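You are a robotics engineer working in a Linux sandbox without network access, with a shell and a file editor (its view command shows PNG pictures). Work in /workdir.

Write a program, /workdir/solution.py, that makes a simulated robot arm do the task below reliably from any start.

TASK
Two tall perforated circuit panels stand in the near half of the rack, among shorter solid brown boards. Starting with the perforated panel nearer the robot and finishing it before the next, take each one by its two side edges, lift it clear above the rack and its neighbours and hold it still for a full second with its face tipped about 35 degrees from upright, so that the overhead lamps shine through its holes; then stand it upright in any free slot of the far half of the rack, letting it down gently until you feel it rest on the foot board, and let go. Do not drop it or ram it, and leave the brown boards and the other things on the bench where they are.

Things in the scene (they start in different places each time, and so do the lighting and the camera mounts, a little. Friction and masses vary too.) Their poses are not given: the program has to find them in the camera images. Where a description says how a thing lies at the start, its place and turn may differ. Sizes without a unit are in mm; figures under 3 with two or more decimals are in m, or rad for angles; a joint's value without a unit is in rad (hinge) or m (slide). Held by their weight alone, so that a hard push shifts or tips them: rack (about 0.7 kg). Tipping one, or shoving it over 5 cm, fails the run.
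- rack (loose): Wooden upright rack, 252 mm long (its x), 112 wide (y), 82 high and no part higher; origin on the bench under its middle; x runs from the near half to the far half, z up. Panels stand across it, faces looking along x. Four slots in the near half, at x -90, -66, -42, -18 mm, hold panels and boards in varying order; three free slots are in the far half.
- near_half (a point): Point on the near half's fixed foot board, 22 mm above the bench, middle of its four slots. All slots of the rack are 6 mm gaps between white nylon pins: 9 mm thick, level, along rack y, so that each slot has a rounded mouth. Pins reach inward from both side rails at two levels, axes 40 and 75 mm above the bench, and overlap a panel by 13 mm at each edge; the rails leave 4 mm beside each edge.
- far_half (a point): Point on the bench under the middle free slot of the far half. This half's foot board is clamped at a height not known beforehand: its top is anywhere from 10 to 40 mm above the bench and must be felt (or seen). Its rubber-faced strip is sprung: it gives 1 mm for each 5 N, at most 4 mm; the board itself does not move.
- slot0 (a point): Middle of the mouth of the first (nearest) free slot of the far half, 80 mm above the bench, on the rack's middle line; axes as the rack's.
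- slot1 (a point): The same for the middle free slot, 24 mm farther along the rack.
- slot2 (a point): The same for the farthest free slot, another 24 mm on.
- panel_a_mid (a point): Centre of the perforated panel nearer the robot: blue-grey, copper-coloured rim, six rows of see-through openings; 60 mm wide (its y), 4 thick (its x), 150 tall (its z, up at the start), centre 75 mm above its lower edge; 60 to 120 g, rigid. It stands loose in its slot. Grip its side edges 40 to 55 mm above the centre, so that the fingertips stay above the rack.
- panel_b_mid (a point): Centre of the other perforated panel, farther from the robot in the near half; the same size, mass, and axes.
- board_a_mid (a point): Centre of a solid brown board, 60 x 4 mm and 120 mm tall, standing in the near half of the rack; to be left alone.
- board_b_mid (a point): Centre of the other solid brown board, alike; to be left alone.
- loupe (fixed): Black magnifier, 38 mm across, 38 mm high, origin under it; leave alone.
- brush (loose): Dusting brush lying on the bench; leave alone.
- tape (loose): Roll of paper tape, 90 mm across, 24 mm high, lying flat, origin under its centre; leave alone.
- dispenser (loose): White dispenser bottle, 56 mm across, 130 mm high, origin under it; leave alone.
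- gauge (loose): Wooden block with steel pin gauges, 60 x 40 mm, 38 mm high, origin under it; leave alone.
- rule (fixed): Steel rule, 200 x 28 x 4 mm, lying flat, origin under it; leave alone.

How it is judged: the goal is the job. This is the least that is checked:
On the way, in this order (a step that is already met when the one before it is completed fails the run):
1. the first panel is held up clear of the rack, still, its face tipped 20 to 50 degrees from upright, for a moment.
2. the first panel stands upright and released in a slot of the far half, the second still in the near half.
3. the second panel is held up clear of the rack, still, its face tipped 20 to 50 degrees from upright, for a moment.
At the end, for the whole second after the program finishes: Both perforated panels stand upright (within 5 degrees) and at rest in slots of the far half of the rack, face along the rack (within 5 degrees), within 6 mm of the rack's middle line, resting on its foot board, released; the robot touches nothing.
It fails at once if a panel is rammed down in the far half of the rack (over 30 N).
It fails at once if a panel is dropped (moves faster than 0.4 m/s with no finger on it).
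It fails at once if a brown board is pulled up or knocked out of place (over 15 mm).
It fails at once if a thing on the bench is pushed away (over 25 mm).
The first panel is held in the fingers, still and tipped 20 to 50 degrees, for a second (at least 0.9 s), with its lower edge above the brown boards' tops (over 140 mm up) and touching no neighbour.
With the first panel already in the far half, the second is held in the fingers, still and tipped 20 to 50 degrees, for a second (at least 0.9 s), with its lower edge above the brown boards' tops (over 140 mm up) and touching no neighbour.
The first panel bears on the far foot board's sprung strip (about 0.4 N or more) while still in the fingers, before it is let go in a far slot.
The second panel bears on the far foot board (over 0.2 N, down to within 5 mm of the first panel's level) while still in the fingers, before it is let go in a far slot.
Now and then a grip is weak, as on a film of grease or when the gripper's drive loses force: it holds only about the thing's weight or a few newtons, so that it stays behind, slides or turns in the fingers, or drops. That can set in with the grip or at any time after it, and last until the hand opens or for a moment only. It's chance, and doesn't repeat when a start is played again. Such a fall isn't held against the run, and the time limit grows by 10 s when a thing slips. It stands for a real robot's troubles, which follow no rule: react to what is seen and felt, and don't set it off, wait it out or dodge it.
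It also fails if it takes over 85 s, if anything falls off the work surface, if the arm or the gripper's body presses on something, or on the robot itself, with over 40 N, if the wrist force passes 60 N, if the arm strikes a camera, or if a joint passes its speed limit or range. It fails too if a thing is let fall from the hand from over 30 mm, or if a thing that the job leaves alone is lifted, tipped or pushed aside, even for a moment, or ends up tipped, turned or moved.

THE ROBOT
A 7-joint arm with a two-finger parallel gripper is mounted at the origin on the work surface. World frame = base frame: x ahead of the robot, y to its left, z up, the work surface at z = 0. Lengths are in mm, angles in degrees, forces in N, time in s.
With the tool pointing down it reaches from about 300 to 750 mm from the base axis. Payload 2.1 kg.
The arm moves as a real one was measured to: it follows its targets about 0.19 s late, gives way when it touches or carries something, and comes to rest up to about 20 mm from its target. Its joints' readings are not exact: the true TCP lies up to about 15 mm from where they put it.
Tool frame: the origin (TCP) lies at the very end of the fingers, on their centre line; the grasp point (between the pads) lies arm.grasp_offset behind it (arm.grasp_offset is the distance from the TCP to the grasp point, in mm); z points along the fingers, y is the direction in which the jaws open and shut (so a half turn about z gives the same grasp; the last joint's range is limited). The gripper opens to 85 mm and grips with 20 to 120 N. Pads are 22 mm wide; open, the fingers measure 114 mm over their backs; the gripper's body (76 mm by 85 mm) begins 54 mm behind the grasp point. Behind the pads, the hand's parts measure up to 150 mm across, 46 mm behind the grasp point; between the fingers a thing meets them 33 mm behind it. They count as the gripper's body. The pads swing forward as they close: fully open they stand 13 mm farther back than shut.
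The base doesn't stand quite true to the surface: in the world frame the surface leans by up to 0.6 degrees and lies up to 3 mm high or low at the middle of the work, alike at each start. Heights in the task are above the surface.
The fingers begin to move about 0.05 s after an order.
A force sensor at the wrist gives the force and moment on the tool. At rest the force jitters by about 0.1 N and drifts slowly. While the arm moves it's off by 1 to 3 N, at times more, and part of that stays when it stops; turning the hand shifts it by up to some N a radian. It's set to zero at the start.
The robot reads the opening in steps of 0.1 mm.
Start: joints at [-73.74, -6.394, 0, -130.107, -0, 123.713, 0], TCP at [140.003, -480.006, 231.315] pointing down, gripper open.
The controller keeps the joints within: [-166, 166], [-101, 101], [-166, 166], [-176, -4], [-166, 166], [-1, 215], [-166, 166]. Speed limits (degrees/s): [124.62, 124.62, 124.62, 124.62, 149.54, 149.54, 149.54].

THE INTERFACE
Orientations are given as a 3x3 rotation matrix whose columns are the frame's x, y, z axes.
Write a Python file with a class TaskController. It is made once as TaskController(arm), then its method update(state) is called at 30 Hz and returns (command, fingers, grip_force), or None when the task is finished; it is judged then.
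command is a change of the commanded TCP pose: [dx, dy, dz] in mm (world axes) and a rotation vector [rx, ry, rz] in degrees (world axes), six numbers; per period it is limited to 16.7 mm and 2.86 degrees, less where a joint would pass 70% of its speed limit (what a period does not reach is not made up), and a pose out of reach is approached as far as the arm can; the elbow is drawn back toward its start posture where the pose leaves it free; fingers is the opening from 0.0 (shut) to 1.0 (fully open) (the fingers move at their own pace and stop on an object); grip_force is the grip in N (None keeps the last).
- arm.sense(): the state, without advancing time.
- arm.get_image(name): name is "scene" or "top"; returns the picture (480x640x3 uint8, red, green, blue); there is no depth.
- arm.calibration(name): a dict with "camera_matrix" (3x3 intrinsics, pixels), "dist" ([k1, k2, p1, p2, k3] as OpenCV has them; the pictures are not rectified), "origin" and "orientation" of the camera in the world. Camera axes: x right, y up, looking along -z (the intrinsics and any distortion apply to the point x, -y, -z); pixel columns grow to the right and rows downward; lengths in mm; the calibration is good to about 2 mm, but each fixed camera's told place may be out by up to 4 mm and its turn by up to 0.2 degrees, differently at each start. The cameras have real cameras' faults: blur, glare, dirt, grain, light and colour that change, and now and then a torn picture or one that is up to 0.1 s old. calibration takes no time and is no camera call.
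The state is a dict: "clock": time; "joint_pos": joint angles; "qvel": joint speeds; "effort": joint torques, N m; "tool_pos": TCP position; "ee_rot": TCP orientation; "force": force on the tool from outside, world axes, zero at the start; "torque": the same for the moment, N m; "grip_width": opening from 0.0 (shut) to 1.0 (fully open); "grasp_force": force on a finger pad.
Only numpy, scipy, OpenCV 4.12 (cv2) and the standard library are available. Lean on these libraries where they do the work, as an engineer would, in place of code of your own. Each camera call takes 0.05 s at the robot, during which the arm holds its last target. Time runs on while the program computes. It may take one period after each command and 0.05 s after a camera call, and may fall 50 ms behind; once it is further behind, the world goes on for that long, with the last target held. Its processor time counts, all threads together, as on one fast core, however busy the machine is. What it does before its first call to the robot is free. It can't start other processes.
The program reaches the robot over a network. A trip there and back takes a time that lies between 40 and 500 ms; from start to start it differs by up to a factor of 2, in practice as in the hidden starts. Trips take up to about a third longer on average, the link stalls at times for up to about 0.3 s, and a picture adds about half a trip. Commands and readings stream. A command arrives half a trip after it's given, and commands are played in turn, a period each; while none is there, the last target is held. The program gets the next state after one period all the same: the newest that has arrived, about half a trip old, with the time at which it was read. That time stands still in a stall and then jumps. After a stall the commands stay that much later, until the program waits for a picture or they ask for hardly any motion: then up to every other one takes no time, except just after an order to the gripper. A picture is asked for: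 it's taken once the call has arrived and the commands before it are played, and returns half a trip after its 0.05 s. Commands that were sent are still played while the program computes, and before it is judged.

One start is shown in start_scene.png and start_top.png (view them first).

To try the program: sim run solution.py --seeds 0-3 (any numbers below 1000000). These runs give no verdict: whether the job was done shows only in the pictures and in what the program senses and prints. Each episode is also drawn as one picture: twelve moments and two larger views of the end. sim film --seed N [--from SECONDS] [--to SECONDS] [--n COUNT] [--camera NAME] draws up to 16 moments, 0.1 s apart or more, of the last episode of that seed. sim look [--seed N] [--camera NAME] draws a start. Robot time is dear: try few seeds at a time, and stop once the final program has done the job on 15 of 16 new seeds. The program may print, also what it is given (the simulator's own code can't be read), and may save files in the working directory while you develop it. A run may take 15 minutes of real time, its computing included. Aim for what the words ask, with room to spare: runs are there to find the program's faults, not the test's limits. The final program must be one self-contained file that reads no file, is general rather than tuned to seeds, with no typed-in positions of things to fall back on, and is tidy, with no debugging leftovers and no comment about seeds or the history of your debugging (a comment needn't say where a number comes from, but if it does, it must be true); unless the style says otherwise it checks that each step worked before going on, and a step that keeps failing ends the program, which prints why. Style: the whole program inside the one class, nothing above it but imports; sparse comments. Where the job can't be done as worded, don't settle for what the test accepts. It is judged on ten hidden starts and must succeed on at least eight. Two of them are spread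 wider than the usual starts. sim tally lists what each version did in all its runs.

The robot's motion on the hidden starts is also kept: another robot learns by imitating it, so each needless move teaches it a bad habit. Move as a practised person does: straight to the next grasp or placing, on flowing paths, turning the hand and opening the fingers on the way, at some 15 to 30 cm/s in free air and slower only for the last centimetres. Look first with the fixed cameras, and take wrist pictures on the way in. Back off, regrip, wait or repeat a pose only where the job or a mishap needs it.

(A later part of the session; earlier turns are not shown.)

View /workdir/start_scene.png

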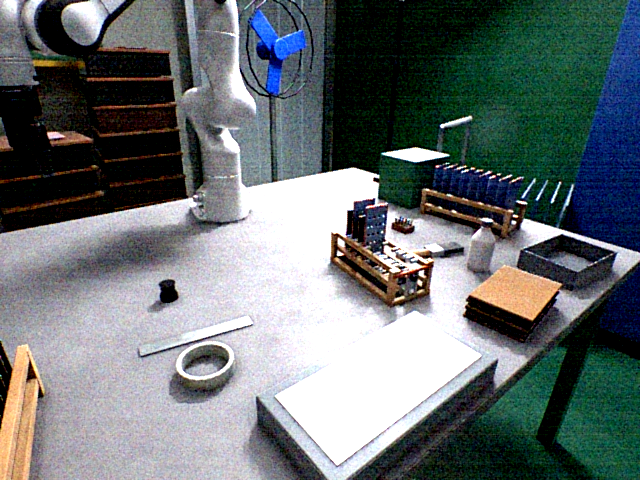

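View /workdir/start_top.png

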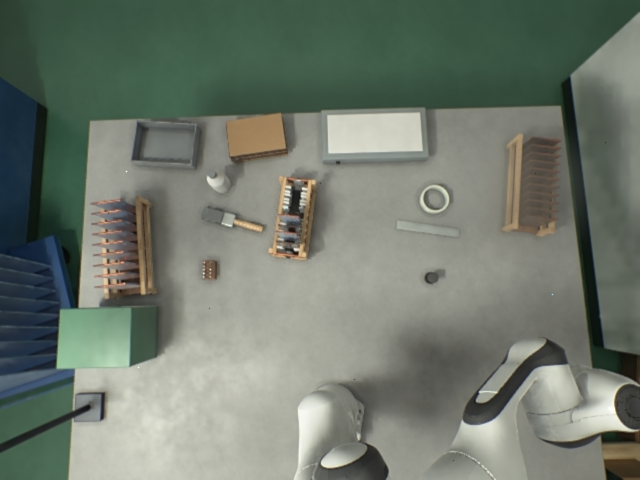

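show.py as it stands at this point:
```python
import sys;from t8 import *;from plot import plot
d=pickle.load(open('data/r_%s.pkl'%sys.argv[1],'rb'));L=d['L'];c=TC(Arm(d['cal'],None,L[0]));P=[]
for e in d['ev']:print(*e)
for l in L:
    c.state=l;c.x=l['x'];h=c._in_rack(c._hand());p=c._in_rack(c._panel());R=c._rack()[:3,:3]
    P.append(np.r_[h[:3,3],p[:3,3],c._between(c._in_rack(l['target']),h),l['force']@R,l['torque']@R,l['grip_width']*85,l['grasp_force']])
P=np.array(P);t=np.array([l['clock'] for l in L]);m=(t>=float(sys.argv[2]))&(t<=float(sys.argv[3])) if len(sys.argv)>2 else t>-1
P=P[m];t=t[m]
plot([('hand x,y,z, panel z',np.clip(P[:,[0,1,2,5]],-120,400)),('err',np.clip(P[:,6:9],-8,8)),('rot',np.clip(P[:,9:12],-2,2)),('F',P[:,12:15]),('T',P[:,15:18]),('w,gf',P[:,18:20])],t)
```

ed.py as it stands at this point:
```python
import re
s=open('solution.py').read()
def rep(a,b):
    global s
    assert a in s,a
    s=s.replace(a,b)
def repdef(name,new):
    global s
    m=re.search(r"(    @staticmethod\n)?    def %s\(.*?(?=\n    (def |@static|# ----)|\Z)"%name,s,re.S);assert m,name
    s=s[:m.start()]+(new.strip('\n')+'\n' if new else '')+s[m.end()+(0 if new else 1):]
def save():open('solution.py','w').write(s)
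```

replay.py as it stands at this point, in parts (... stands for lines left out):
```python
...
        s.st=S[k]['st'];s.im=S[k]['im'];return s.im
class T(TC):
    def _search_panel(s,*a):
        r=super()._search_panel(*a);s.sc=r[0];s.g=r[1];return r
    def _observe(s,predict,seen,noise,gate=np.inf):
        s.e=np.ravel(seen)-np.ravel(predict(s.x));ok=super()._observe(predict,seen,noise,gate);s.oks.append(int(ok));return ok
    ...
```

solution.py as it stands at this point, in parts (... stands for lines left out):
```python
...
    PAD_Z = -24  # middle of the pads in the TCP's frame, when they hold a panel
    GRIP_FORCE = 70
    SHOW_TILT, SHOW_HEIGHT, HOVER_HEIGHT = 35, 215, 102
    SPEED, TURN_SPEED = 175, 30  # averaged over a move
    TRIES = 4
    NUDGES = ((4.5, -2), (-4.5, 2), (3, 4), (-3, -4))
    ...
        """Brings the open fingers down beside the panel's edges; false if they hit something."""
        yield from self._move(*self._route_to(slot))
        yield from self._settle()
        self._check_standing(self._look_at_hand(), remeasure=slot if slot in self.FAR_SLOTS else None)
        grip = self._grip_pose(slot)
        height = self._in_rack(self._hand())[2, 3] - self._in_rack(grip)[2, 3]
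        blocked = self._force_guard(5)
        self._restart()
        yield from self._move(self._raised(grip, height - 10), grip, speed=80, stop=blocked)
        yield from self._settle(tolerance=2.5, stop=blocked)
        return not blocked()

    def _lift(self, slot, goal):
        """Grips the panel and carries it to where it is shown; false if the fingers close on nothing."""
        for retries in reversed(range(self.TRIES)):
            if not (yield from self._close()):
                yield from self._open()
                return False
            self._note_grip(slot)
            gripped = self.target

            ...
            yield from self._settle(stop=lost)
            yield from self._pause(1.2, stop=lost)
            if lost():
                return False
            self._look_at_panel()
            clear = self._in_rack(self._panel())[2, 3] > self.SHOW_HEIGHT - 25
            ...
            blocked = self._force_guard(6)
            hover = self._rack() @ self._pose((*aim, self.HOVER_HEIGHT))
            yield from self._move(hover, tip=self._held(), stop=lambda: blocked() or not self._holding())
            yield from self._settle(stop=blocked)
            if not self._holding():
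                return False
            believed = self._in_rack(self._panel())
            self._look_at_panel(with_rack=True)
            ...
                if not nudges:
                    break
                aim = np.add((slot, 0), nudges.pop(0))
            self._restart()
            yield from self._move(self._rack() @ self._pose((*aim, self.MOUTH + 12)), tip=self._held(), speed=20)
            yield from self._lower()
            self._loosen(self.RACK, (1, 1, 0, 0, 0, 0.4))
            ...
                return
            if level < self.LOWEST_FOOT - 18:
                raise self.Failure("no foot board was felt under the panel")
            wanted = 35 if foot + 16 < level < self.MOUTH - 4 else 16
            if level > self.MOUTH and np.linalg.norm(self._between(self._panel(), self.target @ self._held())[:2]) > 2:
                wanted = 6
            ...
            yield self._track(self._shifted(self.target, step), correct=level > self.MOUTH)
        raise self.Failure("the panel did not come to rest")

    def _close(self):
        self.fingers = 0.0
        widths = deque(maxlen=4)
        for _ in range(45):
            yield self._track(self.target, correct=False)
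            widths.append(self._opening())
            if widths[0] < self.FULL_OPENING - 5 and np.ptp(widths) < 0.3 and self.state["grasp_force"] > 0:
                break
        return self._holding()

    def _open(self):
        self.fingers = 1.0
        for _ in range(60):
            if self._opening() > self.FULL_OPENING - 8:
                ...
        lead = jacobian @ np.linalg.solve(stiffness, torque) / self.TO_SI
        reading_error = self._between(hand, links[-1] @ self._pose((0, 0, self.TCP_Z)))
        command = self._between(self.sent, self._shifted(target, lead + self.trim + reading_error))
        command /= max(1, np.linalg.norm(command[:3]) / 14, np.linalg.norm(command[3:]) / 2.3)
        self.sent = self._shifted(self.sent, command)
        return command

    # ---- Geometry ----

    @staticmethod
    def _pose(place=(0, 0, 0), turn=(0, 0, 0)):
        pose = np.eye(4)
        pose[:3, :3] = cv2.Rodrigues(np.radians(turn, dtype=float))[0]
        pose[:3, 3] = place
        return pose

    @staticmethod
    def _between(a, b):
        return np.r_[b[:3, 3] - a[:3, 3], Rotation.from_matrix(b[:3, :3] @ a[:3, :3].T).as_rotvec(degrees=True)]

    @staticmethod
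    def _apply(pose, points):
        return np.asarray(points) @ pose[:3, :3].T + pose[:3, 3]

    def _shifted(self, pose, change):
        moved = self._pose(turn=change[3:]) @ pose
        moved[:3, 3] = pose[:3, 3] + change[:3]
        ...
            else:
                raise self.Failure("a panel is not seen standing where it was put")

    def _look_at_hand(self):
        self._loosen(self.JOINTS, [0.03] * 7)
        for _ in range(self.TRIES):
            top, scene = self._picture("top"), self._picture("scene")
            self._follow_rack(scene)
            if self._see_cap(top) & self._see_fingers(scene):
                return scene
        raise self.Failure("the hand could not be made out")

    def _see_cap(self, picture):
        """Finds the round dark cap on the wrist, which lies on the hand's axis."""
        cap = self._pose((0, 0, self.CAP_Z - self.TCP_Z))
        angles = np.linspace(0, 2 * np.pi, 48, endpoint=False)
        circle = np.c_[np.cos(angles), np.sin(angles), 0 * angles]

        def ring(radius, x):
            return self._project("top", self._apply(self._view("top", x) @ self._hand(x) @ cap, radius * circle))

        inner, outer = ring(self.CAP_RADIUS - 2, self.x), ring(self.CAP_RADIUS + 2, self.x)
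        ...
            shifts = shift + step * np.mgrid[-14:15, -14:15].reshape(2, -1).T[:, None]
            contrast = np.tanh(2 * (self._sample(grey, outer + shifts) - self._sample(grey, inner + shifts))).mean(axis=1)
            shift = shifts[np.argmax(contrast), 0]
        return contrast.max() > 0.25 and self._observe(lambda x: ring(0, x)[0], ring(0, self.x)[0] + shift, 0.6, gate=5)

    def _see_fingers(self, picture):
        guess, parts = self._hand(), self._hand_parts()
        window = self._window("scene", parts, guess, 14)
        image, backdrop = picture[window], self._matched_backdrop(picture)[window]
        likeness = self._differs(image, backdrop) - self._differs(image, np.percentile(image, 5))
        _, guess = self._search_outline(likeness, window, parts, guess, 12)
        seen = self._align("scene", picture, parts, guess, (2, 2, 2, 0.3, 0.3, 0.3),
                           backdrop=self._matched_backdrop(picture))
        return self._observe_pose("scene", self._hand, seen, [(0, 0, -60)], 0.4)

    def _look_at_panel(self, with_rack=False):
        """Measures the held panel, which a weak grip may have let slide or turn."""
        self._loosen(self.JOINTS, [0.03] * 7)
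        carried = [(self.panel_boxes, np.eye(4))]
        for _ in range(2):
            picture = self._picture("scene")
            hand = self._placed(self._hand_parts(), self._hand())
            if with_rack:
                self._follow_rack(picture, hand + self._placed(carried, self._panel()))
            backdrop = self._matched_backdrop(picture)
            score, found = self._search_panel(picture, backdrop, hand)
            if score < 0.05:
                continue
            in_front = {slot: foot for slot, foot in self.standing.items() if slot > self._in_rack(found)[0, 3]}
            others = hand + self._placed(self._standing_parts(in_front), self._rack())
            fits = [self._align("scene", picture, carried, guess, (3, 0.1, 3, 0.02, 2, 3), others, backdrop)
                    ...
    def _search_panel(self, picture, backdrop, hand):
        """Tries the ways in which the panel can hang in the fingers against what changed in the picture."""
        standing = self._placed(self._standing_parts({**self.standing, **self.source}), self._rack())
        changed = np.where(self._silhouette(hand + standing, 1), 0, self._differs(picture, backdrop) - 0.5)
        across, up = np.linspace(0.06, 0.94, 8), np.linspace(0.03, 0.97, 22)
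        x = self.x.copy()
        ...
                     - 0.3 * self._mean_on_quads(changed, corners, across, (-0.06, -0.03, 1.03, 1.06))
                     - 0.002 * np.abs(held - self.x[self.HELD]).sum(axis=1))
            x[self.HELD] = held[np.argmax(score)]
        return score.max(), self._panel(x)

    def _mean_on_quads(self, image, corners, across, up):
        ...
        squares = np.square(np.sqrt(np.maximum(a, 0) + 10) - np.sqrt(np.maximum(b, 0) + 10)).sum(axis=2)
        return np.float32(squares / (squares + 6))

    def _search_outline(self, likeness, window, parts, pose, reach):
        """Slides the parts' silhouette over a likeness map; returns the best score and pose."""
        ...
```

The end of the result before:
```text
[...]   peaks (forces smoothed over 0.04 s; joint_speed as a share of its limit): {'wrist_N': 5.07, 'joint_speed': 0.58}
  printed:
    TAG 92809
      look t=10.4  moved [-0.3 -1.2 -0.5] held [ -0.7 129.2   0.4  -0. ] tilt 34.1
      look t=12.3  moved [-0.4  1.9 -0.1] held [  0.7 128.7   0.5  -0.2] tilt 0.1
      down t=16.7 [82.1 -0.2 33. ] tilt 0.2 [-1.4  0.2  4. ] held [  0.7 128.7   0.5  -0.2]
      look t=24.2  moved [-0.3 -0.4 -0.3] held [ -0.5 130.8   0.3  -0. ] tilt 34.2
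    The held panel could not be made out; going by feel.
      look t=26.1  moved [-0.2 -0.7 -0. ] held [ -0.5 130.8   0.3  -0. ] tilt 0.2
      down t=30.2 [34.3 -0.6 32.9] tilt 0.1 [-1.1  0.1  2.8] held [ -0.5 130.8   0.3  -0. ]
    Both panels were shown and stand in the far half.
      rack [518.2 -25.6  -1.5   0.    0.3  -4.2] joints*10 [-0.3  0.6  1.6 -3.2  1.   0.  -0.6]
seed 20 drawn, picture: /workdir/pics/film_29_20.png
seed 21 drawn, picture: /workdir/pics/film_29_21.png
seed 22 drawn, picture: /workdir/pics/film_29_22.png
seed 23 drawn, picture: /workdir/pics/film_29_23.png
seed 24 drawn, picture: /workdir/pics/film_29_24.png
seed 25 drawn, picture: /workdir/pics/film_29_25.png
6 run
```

```bash
cd /workdir; python3 show.py 41998 >/dev/null; cat > t22.py <<'E'
import replay;from replay import *
V=[]
class T2(T):
    def _search_panel(s,picture,backdrop,hand):
        r=super()._search_panel(picture,backdrop,hand);w=s._window('scene',[(s.panel_boxes,np.eye(4))],s._panel(),14)
        st=s._placed(s._standing_parts({**s.standing,**s.source}),s._rack());ch=np.where(s._silhouette(hand+st,1),0,s._differs(picture,backdrop)-.5)
        V.append((picture[w],backdrop[w],np.dstack([ch[w]*500+128]*3)));print(r[0]);return r
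replay.T=T2
go(sys.argv[1])
z=lambda x:cv2.resize(x.clip(0,255).astype(np.uint8),(316,520),interpolation=cv2.INTER_CUBIC)
cv2.imwrite('z.png',np.vstack([np.hstack([z(x) for r in V[i:i+2] for x in r]) for i in(0,2)])[:,:,::-1])
E
python3 t22.py 92809
```

View /workdir/z.png

View /workdir/pl.png

View /workdir/pics/film_29_20.png

```text
0.49216004571494315
0.1679810390958762
0.5094114113409283
0.037932505263806655
0.03356300415155779
The held panel could not be made out; going by feel.
```

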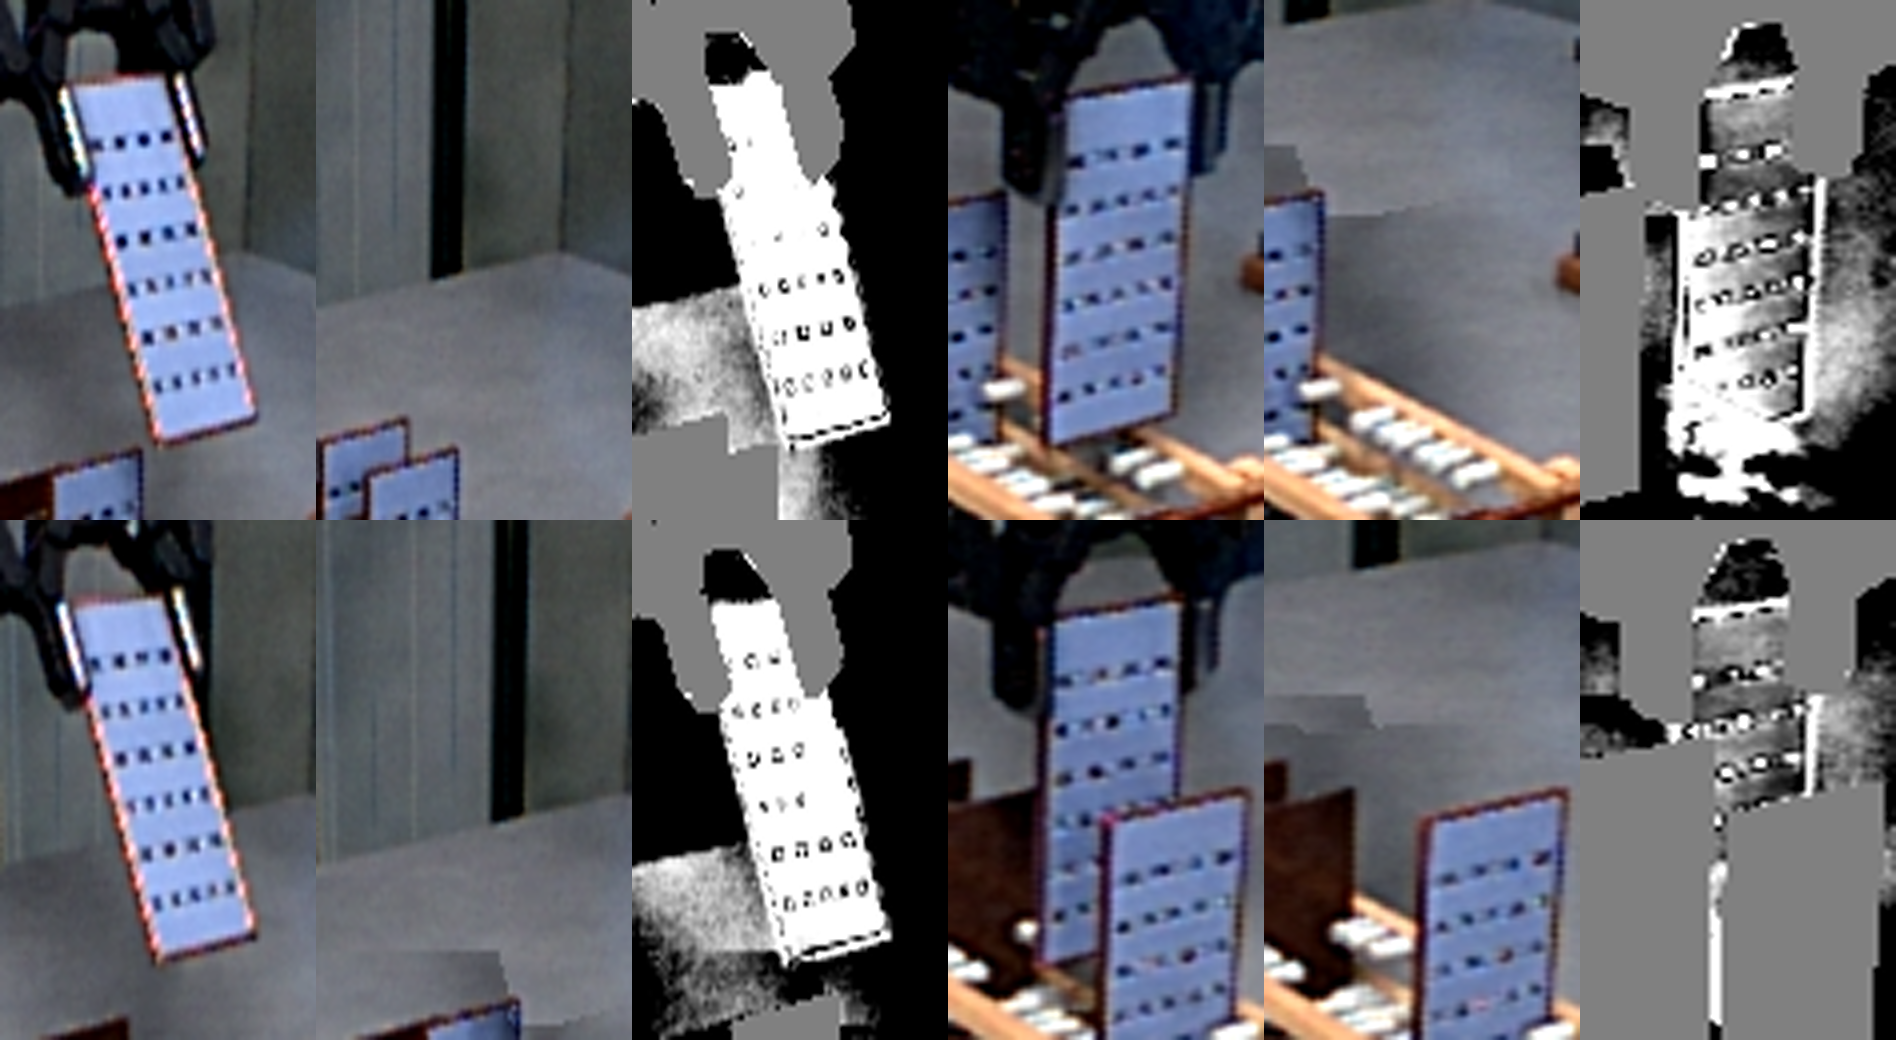

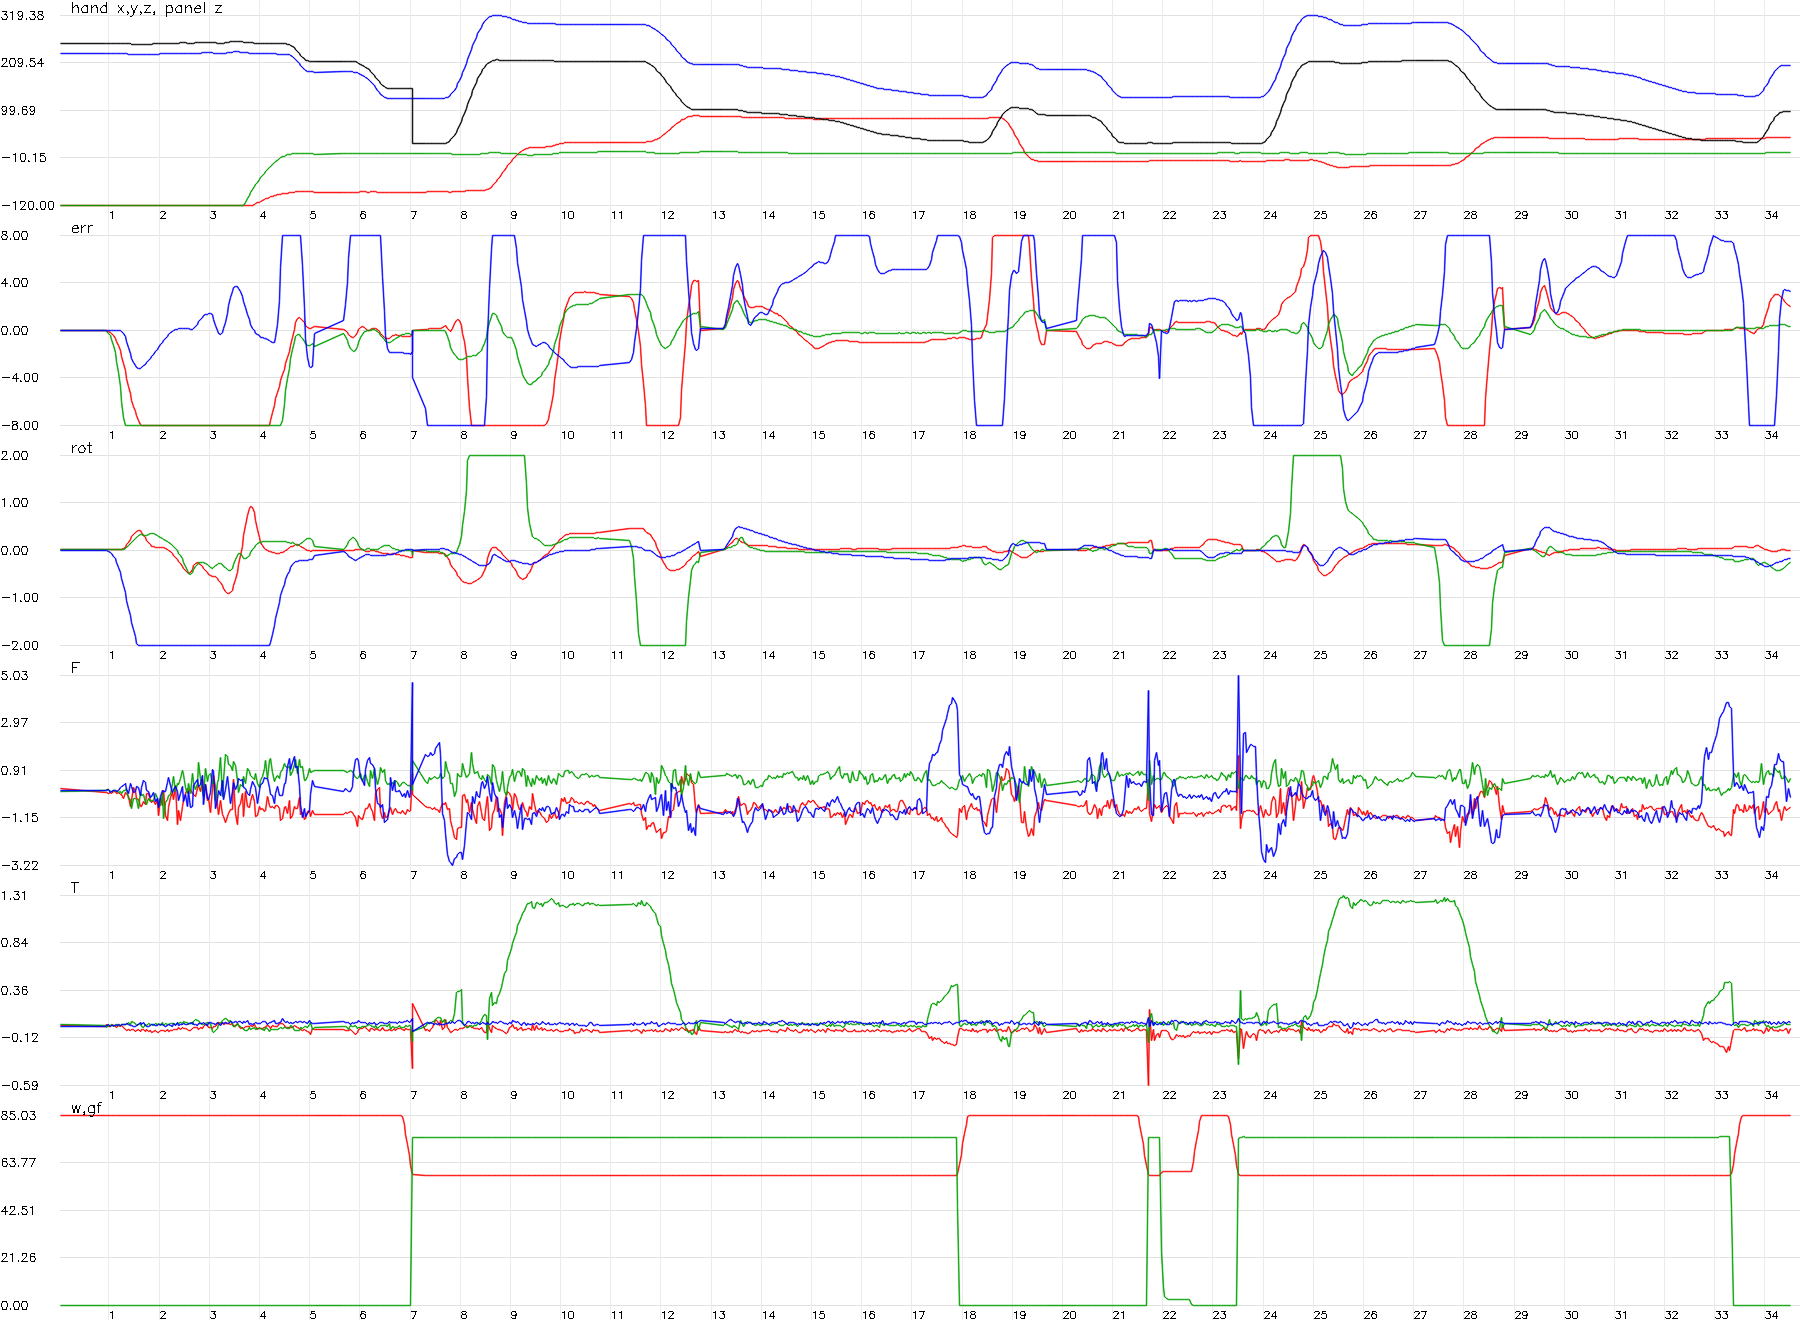

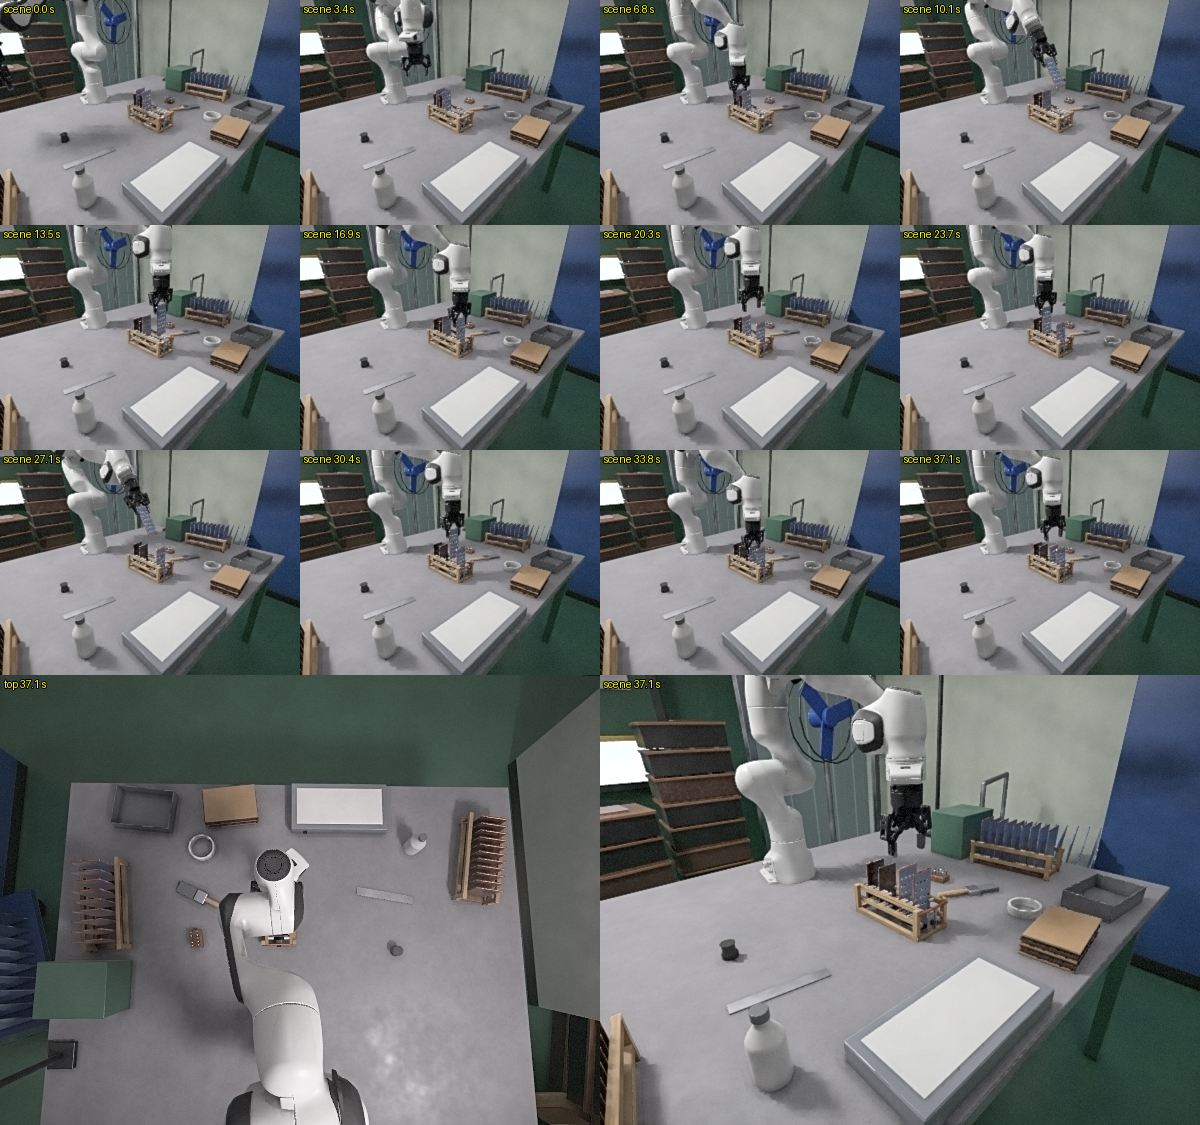

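```bash
cd /workdir; cat > e5.py <<'E'
from ed import *
repdef("_differs",'''
    @staticmethod
    def _differs(a, b, hue_weight=0):
        """From 0 to 1 for each pixel; a weight on hue keeps shadows from counting as much."""
        change = np.sqrt(np.maximum(a, 0) + 10) - np.sqrt(np.maximum(b, 0) + 10)
        squares = np.square(change).sum(axis=2)
        if hue_weight:
            squares = squares / 2 + hue_weight * np.var(cv2.blur(change, (3, 3)), axis=2)
        return np.float32(squares / (squares + 6))
''')
rep("self._differs(picture, backdrop) - 0.5","self._differs(picture, backdrop, 20) - 0.5")
rep("""            score, found = self._search_panel(picture, backdrop, hand)
            if score < 0.05:
                continue
""","""            found = self._search_panel(picture, backdrop, hand)
""")
rep("return score.max(), self._panel(x)","return self._panel(x)")
rep("""                self._restart()
                return False
            pose = start""","""                return False
            pose = start""")
rep("""        return not blocked()
""","""        if blocked():
            self._restart()
            return False
        return True
""")
rep("""            yield from self._settle(stop=blocked)
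            if not self._holding():
""","""            if blocked():
                self._restart()
            yield from self._settle()
            if not self._holding():
""")
repdef("_close",'''
    def _close(self):
        self.fingers = 0.0
        widths = {}
        for _ in range(45):
            yield self._track(self.target, correct=False)
            widths[self.state["clock"]] = self._opening()
            last = list(widths.values())[-4:]
            if last[0] < self.FULL_OPENING - 5 and np.ptp(last) < 0.3:
                break
        return self._holding()
''')
repdef("_look_at_hand",'''
    def _look_at_hand(self):
        """Measures where the hand really is and returns the scene picture."""
        self._loosen(self.JOINTS, [0.03] * 7)
        cap = fingers = False
        for _ in range(self.TRIES):
            cap = cap or self._see_cap(self._picture("top"))
            if not fingers:
                scene = self._picture("scene")
                self._follow_rack(scene)
                fingers = self._see_fingers(scene)
            if cap and fingers:
                break
        if not (cap or fingers):
            raise self.Failure("the hand could not be made out")
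        return scene
''')
repdef("_see_fingers",'''
    def _see_fingers(self, picture):
        """Finds the black gripper by its silhouette against the backdrop."""
        parts, view, reach = self._hand_parts(), self._view("scene"), 12
        backdrop, placed = self._matched_backdrop(picture), view @ self._hand()
        window = self._window("scene", parts, self._hand(), reach + 2)
        image = picture[window]
        likeness = self._differs(image, backdrop[window]) - self._differs(image, np.percentile(image, 10, axis=(0, 1)))
        outline = np.float32(self._render("scene", self._placed(parts, placed), window, 1)[0] > 0)[reach:-reach, reach:-reach]
        _, score, _, corner = cv2.minMaxLoc(cv2.matchTemplate(likeness, outline, cv2.TM_CCORR))
        if score < 0.1 * outline.sum():
            return False
        across = (np.array(corner) - reach) * placed[2, 3] / self.cameras["scene"]["matrix"][0, 0]
        guess = self._pose(across @ view[:2, :3]) @ self._hand()
        seen = self._align("scene", picture, parts, guess, (2, 2, 2, 0.3, 0.3, 0.3), backdrop=backdrop)
        return self._observe_pose("scene", self._hand, seen, [(0, 0, -60)], 0.4)
''')
repdef("_search_outline","")
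rep("""        command /= max(1, np.linalg.norm(command[:3]) / 14, np.linalg.norm(command[3:]) / 2.3)
""","""        joint_speed = np.degrees(np.abs(inverse @ (command * self.TO_SI))).max() / self.DT
        command /= max(1, np.linalg.norm(command[:3]) / 14, np.linalg.norm(command[3:]) / 2.3, joint_speed / 75)
""")
rep("SPEED, TURN_SPEED = 175","SPEED, TURN_SPEED = 165")
rep("wanted = 35 if foot + 16 < level < self.MOUTH - 4 else 16","wanted = 45 if foot + 18 < level < self.MOUTH - 4 else 19")
save()
E
python3 e5.py; python3 - <<'E'
s=open('replay.py').read()
s=s.replace("r=super()._search_panel(*a);s.sc=r[0];s.g=r[1];return r","r=super()._search_panel(*a);s.sc=0;return r")
open('replay.py','w').write(s)
E
sed 's/        if score < 0.1 \* outline.sum():/        print("FS",round(score\/outline.sum(),2),np.array(corner)-reach)\n&/; s/        return contrast.max() > 0.25/        print("CAP",round(float(contrast.max()),2))\n&/' solution.py > /tmp/solution.py; cp t8.py lib.py replay.py /tmp/; OMP_NUM_THREADS=1 python3 /tmp/replay.py $(ls data/r_* | sed 's/[^0-9]//g') > rep.txt; grep -E "^FS" rep.txt | tr '\n' ' '; echo; grep ^CAP rep.txt | tr '\n' ' '; echo; grep -E "panel|could" rep.txt | awk '$1<32' | cut -c1-170
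python3 -c "
import pickle,glob,numpy as np
for f in glob.glob('data/r_*'):
  T=np.array([l['trim'] for l in pickle.load(open(f,'rb'))['L']]);print(f,T.min(0).round(1),T.max(0).round(1))"
```

```text
FS 0.51 [-1 -1] FS 0.5 [ 0 -1] FS 0.82 [0 1] FS 0.8 [0 0] FS 0.8 [0 0] FS 0.82 [0 0] FS 0.73 [ 0 -1] FS 0.76 [0 0] FS 0.81 [0 0] FS 0.8 [0 0] FS 0.67 [0 1] FS 0.64 [0 0] FS 0.19 [0 1] FS 0.24 [0 0] FS 0.72 [-1  0] FS 0.73 [0 0] FS 0.79 [1 0] FS 0.75 [0 0] FS 0.69 [ 0 -1] FS 0.7 [0 0] FS 0.56 [0 1] FS 0.61 [ 0 -1] FS 0.7 [-1  1] FS 0.71 [0 0] FS 0.7 [ 1 -1] FS 0.71 [0 0] 
CAP 0.77 CAP 0.75 CAP 0.69 CAP 0.66 CAP 0.52 CAP 0.56 CAP 0.75 CAP 0.71 CAP 0.72 CAP 0.69 CAP 0.75 CAP 0.7 CAP 0.79 CAP 0.78 CAP 0.83 CAP 0.82 CAP 0.79 CAP 0.78 CAP 0.71 CAP 0.65 CAP 0.79 CAP 0.76 CAP 0.82 CAP 0.81 CAP 0.76 CAP 0.82 
 10.8 panel 0.00 [1] w 58.2 coarse [ 1.8 -0.1  1.9 -6. ] fit [-0.7 -0.7  0.2  0.6] moved [ 0.22  0.05 -0.24] held [ -0.49 128.67   0.18  -0.07] cpu 0.13
 12.6 panel 0.00 [1, 1] w 58.2 coarse [ 7.1  0.4 -3.2  3. ] fit [3.3 0.2 0.2 3.3] moved [ 0.68  1.63 -0.45] held [  1.28 128.23  -0.08  -0.49] cpu 0.17
 25.0 panel 0.00 [1] w 58.2 coarse [-0.5  0.3  2.9 -6. ] fit [ 0.   0.  -0.5  0.2] moved [ 0.1  -0.02  0.03] held [ -0.67 130.1   -0.01  -0.04] cpu 0.14
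 26.8 panel 0.00 [1, 1] w 58.2 coarse [-0.   0.1  0.  -0. ] fit [-1.  -0.3  2.3  2. ] moved [-0.59  0.23 -0.18] held [  0.53 130.17   0.58  -0.29] cpu 0.20
 14.2 panel 0.00 [1] w 58.2 coarse [ 3.6  0.9 -0.7 -3. ] fit [ 3.   2.2 -0.9  1.5] moved [0.2  1.52 1.29] held [  1.98 136.    -0.75  -0.13] cpu 0.16
 16.0 panel 0.00 [1, 1] w 58.2 coarse [ 2.6 -1.4 -0.2 -3. ] fit [1.8 0.9 0.  2. ] moved [0.8  1.56 0.1 ] held [  2.57 135.79  -0.86  -0.38] cpu 0.20
 28.6 panel 0.00 [1] w 58.2 coarse [ 2.3  0.3 -1.   0. ] fit [ 1.7  2.  -0.1  1.2] moved [-0.07  0.44  0.93] held [  0.84 129.6    0.03  -0.13] cpu 0.18
 30.3 panel 0.00 [1, 1] w 58.2 coarse [-0.2 -0.3  1.  -0. ] fit [0.6 0.5 0.5 1.9] moved [0.26 0.77 0.08] held [  1.26 129.51   0.13  -0.37] cpu 0.21
 11.1 panel 0.00 [1] w 58.2 coarse [ 4.1 -2.7 -0.1 -9. ] fit [-0.2  0.3  1.4 -0.9] moved [-0.25  0.61  0.3 ] held [  1.49 128.46   0.27   0.06] cpu 0.13
 12.9 panel 0.00 [1, 1] w 58.2 coarse [ 6.9  3.1 -2.3  0. ] fit [2.7 1.5 0.9 2. ] moved [ 0.17  1.89 -0.15] held [  3.   128.11   0.29  -0.18] cpu 0.19
 26.1 panel 0.00 [1] w 58.2 coarse [ 3.7 -1.1  1.  -9. ] fit [-1.3  0.6  1.  -1.1] moved [-0.11  0.16  0.15] held [  0.42 130.3    0.09   0.02] cpu 0.14
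 27.9 panel 0.00 [1, 1] w 58.2 coarse [ 8.6  4.9 -2.1 -0. ] fit [ 2.3  0.2 -0.   2.7] moved [ 0.51  0.35 -0.16] held [  1.16 130.32  -0.05  -0.17] cpu 0.22
 13.2 panel 0.00 [1] w 58.3 coarse [ 2.7 -4.4 -1.2 -6. ] fit [ 1.6 -3.8  0.3  0.4] moved [0.26 0.92 0.61] held [  1.47 131.3    0.08  -0.01] cpu 0.13
 14.9 panel 0.00 [1, 1] w 58.3 coarse [-0.5 -1.6  1.9 -3. ] fit [ 1.1 -0.2  0.4  0.9] moved [0.04 2.22 0.7 ] held [  2.07 130.83   0.22  -0.14] cpu 0.22
 28.6 panel 0.00 [1] w 58.2 coarse [ 0.1 -9.1 -0.1 -6. ] fit [ 0.5 -3.8  0.4  0.2] moved [-0.01  0.46  0.54] held [  0.69 129.58   0.1   -0.09] cpu 0.15
 30.4 panel 0.00 [1, 1] w 58.2 coarse [ 2.5 -1.9 -1.1 -3. ] fit [1.1 1.  0.7 0.9] moved [0.32 1.22 0.26] held [  1.61 129.24   0.23  -0.19] cpu 0.22
 11.0 panel 0.00 [1] w 58.2 coarse [ 0.3 -0.5 -0.1 -0. ] fit [0.3 1.1 0.4 1.5] moved [-0.48  0.38  0.38] held [  0.93 128.94   0.29  -0.13] cpu 0.11
 13.0 panel 0.00 [1, 1] w 58.2 coarse [ 2.9 -1.1 -1.3 -0. ] fit [1.7 0.1 0.8 1.8] moved [-0.09  1.1   0.05] held [  1.85 128.63   0.49  -0.17] cpu 0.19
 27.5 panel 0.00 [1] w 58.2 coarse [ 0.3  0.3 -0.1 -0. ] fit [-0.3  1.3 -0.1  1.7] moved [-0.34 -0.13  0.16] held [ -0.25 130.     0.21  -0.15] cpu 0.10
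 29.3 panel 0.00 [1, 1] w 58.2 coarse [ 6.5  3.  -0.2 12. ] fit [4.6 1.2 0.1 3.9] moved [ 0.41  0.6  -0.19] held [  0.98 129.98   0.32  -0.24] cpu 0.24
 11.1 panel 0.00 [1] w 58.3 coarse [ 2.3 -2.  -0.1 -6. ] fit [0.3 0.9 1.5 0.7] moved [-0.59  0.7   0.42] held [  1.59 128.92   0.54  -0.07] cpu 0.13
 12.9 panel 0.00 [1, 1] w 58.3 coarse [ 1.2  0.4 -0.5 -0. ] fit [ 0.7 -0.3  0.6  3.3] moved [ 0.12  0.69 -0.19] held [  2.3  128.79   0.61  -0.48] cpu 0.18
 26.9 panel 0.00 [1] w 58.2 coarse [ 2.3 -0.5 -0.1 -9. ] fit [-0.2  0.7  0.9  0.2] moved [-0.19  0.26  0.28] held [  0.37 129.3    0.35  -0.04] cpu 0.15
 28.7 panel 0.00 [1, 1] w 58.2 coarse [ 4.8  0.8 -0.3  0. ] fit [ 0.4 -1.6  0.7  2.2] moved [ 0.08 -0.02 -0.31] held [  1.06 129.45   0.49  -0.33] cpu 0.20
 11.2 panel 0.00 [1] w 58.2 coarse [ 1.6 -3.3  1.9 -6. ] fit [ 0.  -1.2  0.3  0.3] moved [ 0.22  0.15 -0.14] held [  0.35 128.36   0.08   0.02] cpu 0.13
 13.0 panel 0.00 [1, 1] w 58.2 coarse [ 4.2  2.9 -0.1  0. ] fit [1.8 1.3 1.1 1.4] moved [-0.05  1.61 -0.04] held [  1.78 128.05   0.2   -0.13] cpu 0.20
 27.2 panel 0.00 [1] w 58.2 coarse [ 3.6 -3.5  1.  -6. ] fit [-0.1 -0.8  0.3 -0.6] moved [0.14 0.1  0.07] held [  0.35 131.07  -0.09   0.03] cpu 0.13
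 29.0 panel 0.00 [1, 1] w 58.2 coarse [ 6.   5.6 -0.9 -0. ] fit [1.1 1.2 0.9 1.3] moved [ 0.16  0.43 -0.05] held [  1.22 131.03  -0.02  -0.19] cpu 0.25
 10.6 panel 0.00 [1] w 58.2 coarse [ 1.7 -1.6  1.  -3. ] fit [-0.3 -0.5  0.7  0. ] moved [-0.05  0.15 -0.08] held [  0.63 128.45   0.13  -0.02] cpu 0.14
 12.3 panel 0.00 [1, 1] w 58.2 coarse [ 2.3  1.5 -0.1  0. ] fit [ 0.4 -0.2  1.1  2. ] moved [ 0.17  0.6  -0.44] held [  1.65 128.38   0.39  -0.3 ] cpu 0.27
 24.3 panel 0.00 [1] w 58.2 coarse [ 1.6 -0.7  1.1 -3. ] fit [ 0.4 -0.3  0.5 -0.6] moved [0.2  0.28 0.19] held [  0.46 129.24  -0.15  -0.01] cpu 0.14
 26.0 panel 0.00 [1, 1] w 58.2 coarse [ 1.9  0.8 -0.8  3. ] fit [ 1.  -0.5 -0.1  2.8] moved [ 0.53  0.4  -0.24] held [  0.79 129.31  -0.21  -0.3 ] cpu 0.28
 11.3 panel 0.00 [1] w 58.3 coarse [ 2.2 -1.2 -0.1 -6. ] fit [-0.3 -0.4  1.6  0.2] moved [-0.24  0.68 -0.13] held [  1.27 128.8    0.56  -0.03] cpu 0.14
 13.2 panel 0.00 [1, 1] w 58.3 coarse [ 1.2  0.4 -0.5  0. ] fit [0.8 0.6 0.9 1.3] moved [ 0.07  1.21 -0.19] held [  2.25 128.64   0.83  -0.19] cpu 0.21
 27.3 panel 0.00 [1] w 58.2 coarse [ 2.3  0.1 -0.1 -6. ] fit [-0.4 -0.   1.1 -0.1] moved [-0.16  0.25  0.02] held [  0.54 130.06   0.42  -0.01] cpu 0.14
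 29.1 panel 0.00 [1, 1] w 58.2 coarse [ 7.3  3.2 -2.4  6. ] fit [1.9 0.7 0.1 1.2] moved [ 0.78  0.66 -0.11] held [  1.04 130.01   0.25  -0.16] cpu 0.25
 10.9 panel 0.00 [1] w 58.2 coarse [ 2.2  2.5 -0.1 -0. ] fit [-0.5  0.6  2.1  2.5] moved [-0.73  0.29  0.05] held [  0.68 127.53   0.68  -0.21] cpu 0.16
 12.6 panel 0.00 [1, 1] w 58.2 coarse [ 3.3 -0.9  0.3  0. ] fit [ 1.4 -0.4  1.3  0.9] moved [ 0.19  0.89 -0.65] held [  2.56 127.31   0.83  -0.32] cpu 0.21
 25.8 panel 0.00 [1] w 58.2 coarse [-2.1  3.5  1.8 -0. ] fit [-0.1  1.   0.6  2.3] moved [-0.33 -0.02 -0.14] held [ -0.18 130.31   0.47  -0.18] cpu 0.16
 27.9 panel 0.00 [1, 1] w 58.2 coarse [ 9.5  3.4 -2.5  0. ] fit [ 7.5  1.7 -0.9  2.5] moved [ 1.63  1.56 -0.22] held [  1.36 130.07  -0.14  -0.45] cpu 0.25
 10.6 panel 0.00 [1] w 58.2 coarse [ 4.  -1.3  0.9 -6. ] fit [1.3 1.1 0.4 1.4] moved [-0.36  0.87  0.68] held [  1.22 127.94   0.21  -0.13] cpu 0.14
 12.2 panel 0.00 [1, 1] w 58.2 coarse [ 2.7 -0.6 -1.2  0. ] fit [ 1.5 -0.8  0.8  2.3] moved [ 0.11  0.71 -0.59] held [  2.78 127.61   0.28  -0.41] cpu 0.21
 23.9 panel 0.00 [1] w 58.2 coarse [ 1.9 -1.2 -0.9 -0. ] fit [ 0.   1.2 -0.2  1.5] moved [-0.19  0.02  0.28] held [  0.66 128.41  -0.17  -0.13] cpu 0.13
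 25.5 panel 0.00 [1, 1] w 58.2 coarse [ 1.9  1.4 -0.8 18. ] fit [ 4.5 -0.2 -1.9  3.5] moved [ 0.5   0.31 -0.25] held [  1.31 128.45  -0.31  -0.32] cpu 0.22
 10.4 panel 0.00 [1] w 58.2 coarse [-0.3  0.3  1.9 -3. ] fit [-2.7 -0.2  0.9 -0.1] moved [-0.33 -0.72 -0.57] held [ -0.59 129.09   0.44  -0.01] cpu 0.12
 12.3 panel 0.00 [1, 1] w 58.2 coarse [ 7.8 -0.7 -3.4 -0. ] fit [2.9 1.3 0.8 1.7] moved [0.26 2.13 0.01] held [  0.8  128.66   0.52  -0.23] cpu 0.20
 24.2 panel 0.00 [1] w 58.2 coarse [ 2.3  0.8 -0.1 -3. ] fit [-1.9  0.5  0.3 -0.1] moved [-0.26 -0.33 -0.3 ] held [ -0.46 130.83   0.27  -0.02] cpu 0.11
 25.9 panel 0.00 [1, 1] w 58.2 coarse [-1.7 -0.7  0.7  0. ] fit [0.  1.1 1.5 2.6] moved [-0.39  0.58  0.21] held [  0.29 130.65   0.68  -0.33] cpu 0.22
 26.1 panel 0.00 [1, 1] w 58.2 coarse [ 8.3  0.9 -3.7 -0. ] fit [ 6.5  1.2 -2.   4.3] moved [0.11 0.22 0.02] held [  0.46 130.61   0.71  -0.44] cpu 0.21
 10.8 panel 0.00 [1] w 58.2 coarse [ 4.7 -0.5 -0.3 -9. ] fit [ 2.1  0.1 -0.1 -1.6] moved [0.48 1.32 0.66] held [  0.05 129.31   0.03   0.08] cpu 0.15
 12.8 panel 0.00 [1, 1] w 58.2 coarse [ 2.4 -2.  -1.  -3. ] fit [1.6 0.9 0.3 1.2] moved [0.17 1.59 0.2 ] held [  0.8  129.07   0.04  -0.07] cpu 0.19
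 23.9 panel 0.00 [1] w 58.2 coarse [ 2.  -0.4  0.  -9. ] fit [-0.8  0.5  0.3 -2.8] moved [0.04 0.02 0.04] held [ -0.64 129.58  -0.05   0.  ] cpu 0.15
 25.5 panel 0.00 [1, 1] w 58.2 coarse [ 2.1  1.1 -1.   3. ] fit [ 0.8  0.3 -0.2  1. ] moved [ 0.22  0.28 -0.  ] held [ -0.47 129.56  -0.14  -0.12] cpu 0.16
data/r_67365.pkl [-2.2 -1.9 -0.  -0.4 -0.8 -0.2] [3.1 0.9 8.2 0.2 0.1 0.3]
data/r_30265.pkl [-2.7 -1.  -0.  -0.3 -0.5 -0.2] [2.9 1.4 7.4 0.4 0.2 0.2]
data/r_18099.pkl [-1.8 -1.2 -0.  -0.2 -0.5 -0.2] [2.  1.8 7.3 0.4 0.1 0.2]
data/r_21118.pkl [-1.9 -1.6 -4.7 -0.3 -0.6 -0.2] [2.8 1.2 7.4 0.1 0.1 0.3]
data/r_92809.pkl [-1.8 -2.  -0.  -0.3 -0.6 -0.2] [3.2 0.9 8.3 0.2 0.2 0.1]
data/r_41998.pkl [-1.7 -1.   0.  -0.2 -0.5 -0.2] [3.9 2.4 6.9 0.5 0.1 0.3]
data/r_34237.pkl [-1.8 -2.7 -0.  -0.3 -1.  -0.3] [3.6 0.9 8.3 0.3 0.1 0.2]
data/r_28799.pkl [-1.5 -0.9 -0.  -0.2 -0.5 -0.2] [ 1.1  2.   7.1  0.4 -0.   0.3]
data/r_92893.pkl [-2.9 -0.4 -0.  -0.2 -0.3 -0.1] [1.4 2.3 6.7 0.7 0.1 0.3]
data/r_50822.pkl [-3.2 -2.2 -0.  -0.4 -0.4 -0.2] [2.6 2.  8.2 0.1 0.2 0.3]
data/r_39750.pkl [-1.8 -3.4 -0.  -0.2 -0.7 -0.3] [3.6 1.5 7.7 0.3 0.1 0.2]
data/r_91975.pkl [-2.8 -0.6 -0.  -0.1 -0.4 -0.1] [ 1.5  2.1  7.6  0.4 -0.   0.2]
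data/r_69769.pkl [-7.7 -3.7  0.  -0.2 -1.1 -0.5] [6.6 4.4 8.9 0.6 0.8 0.2]
```

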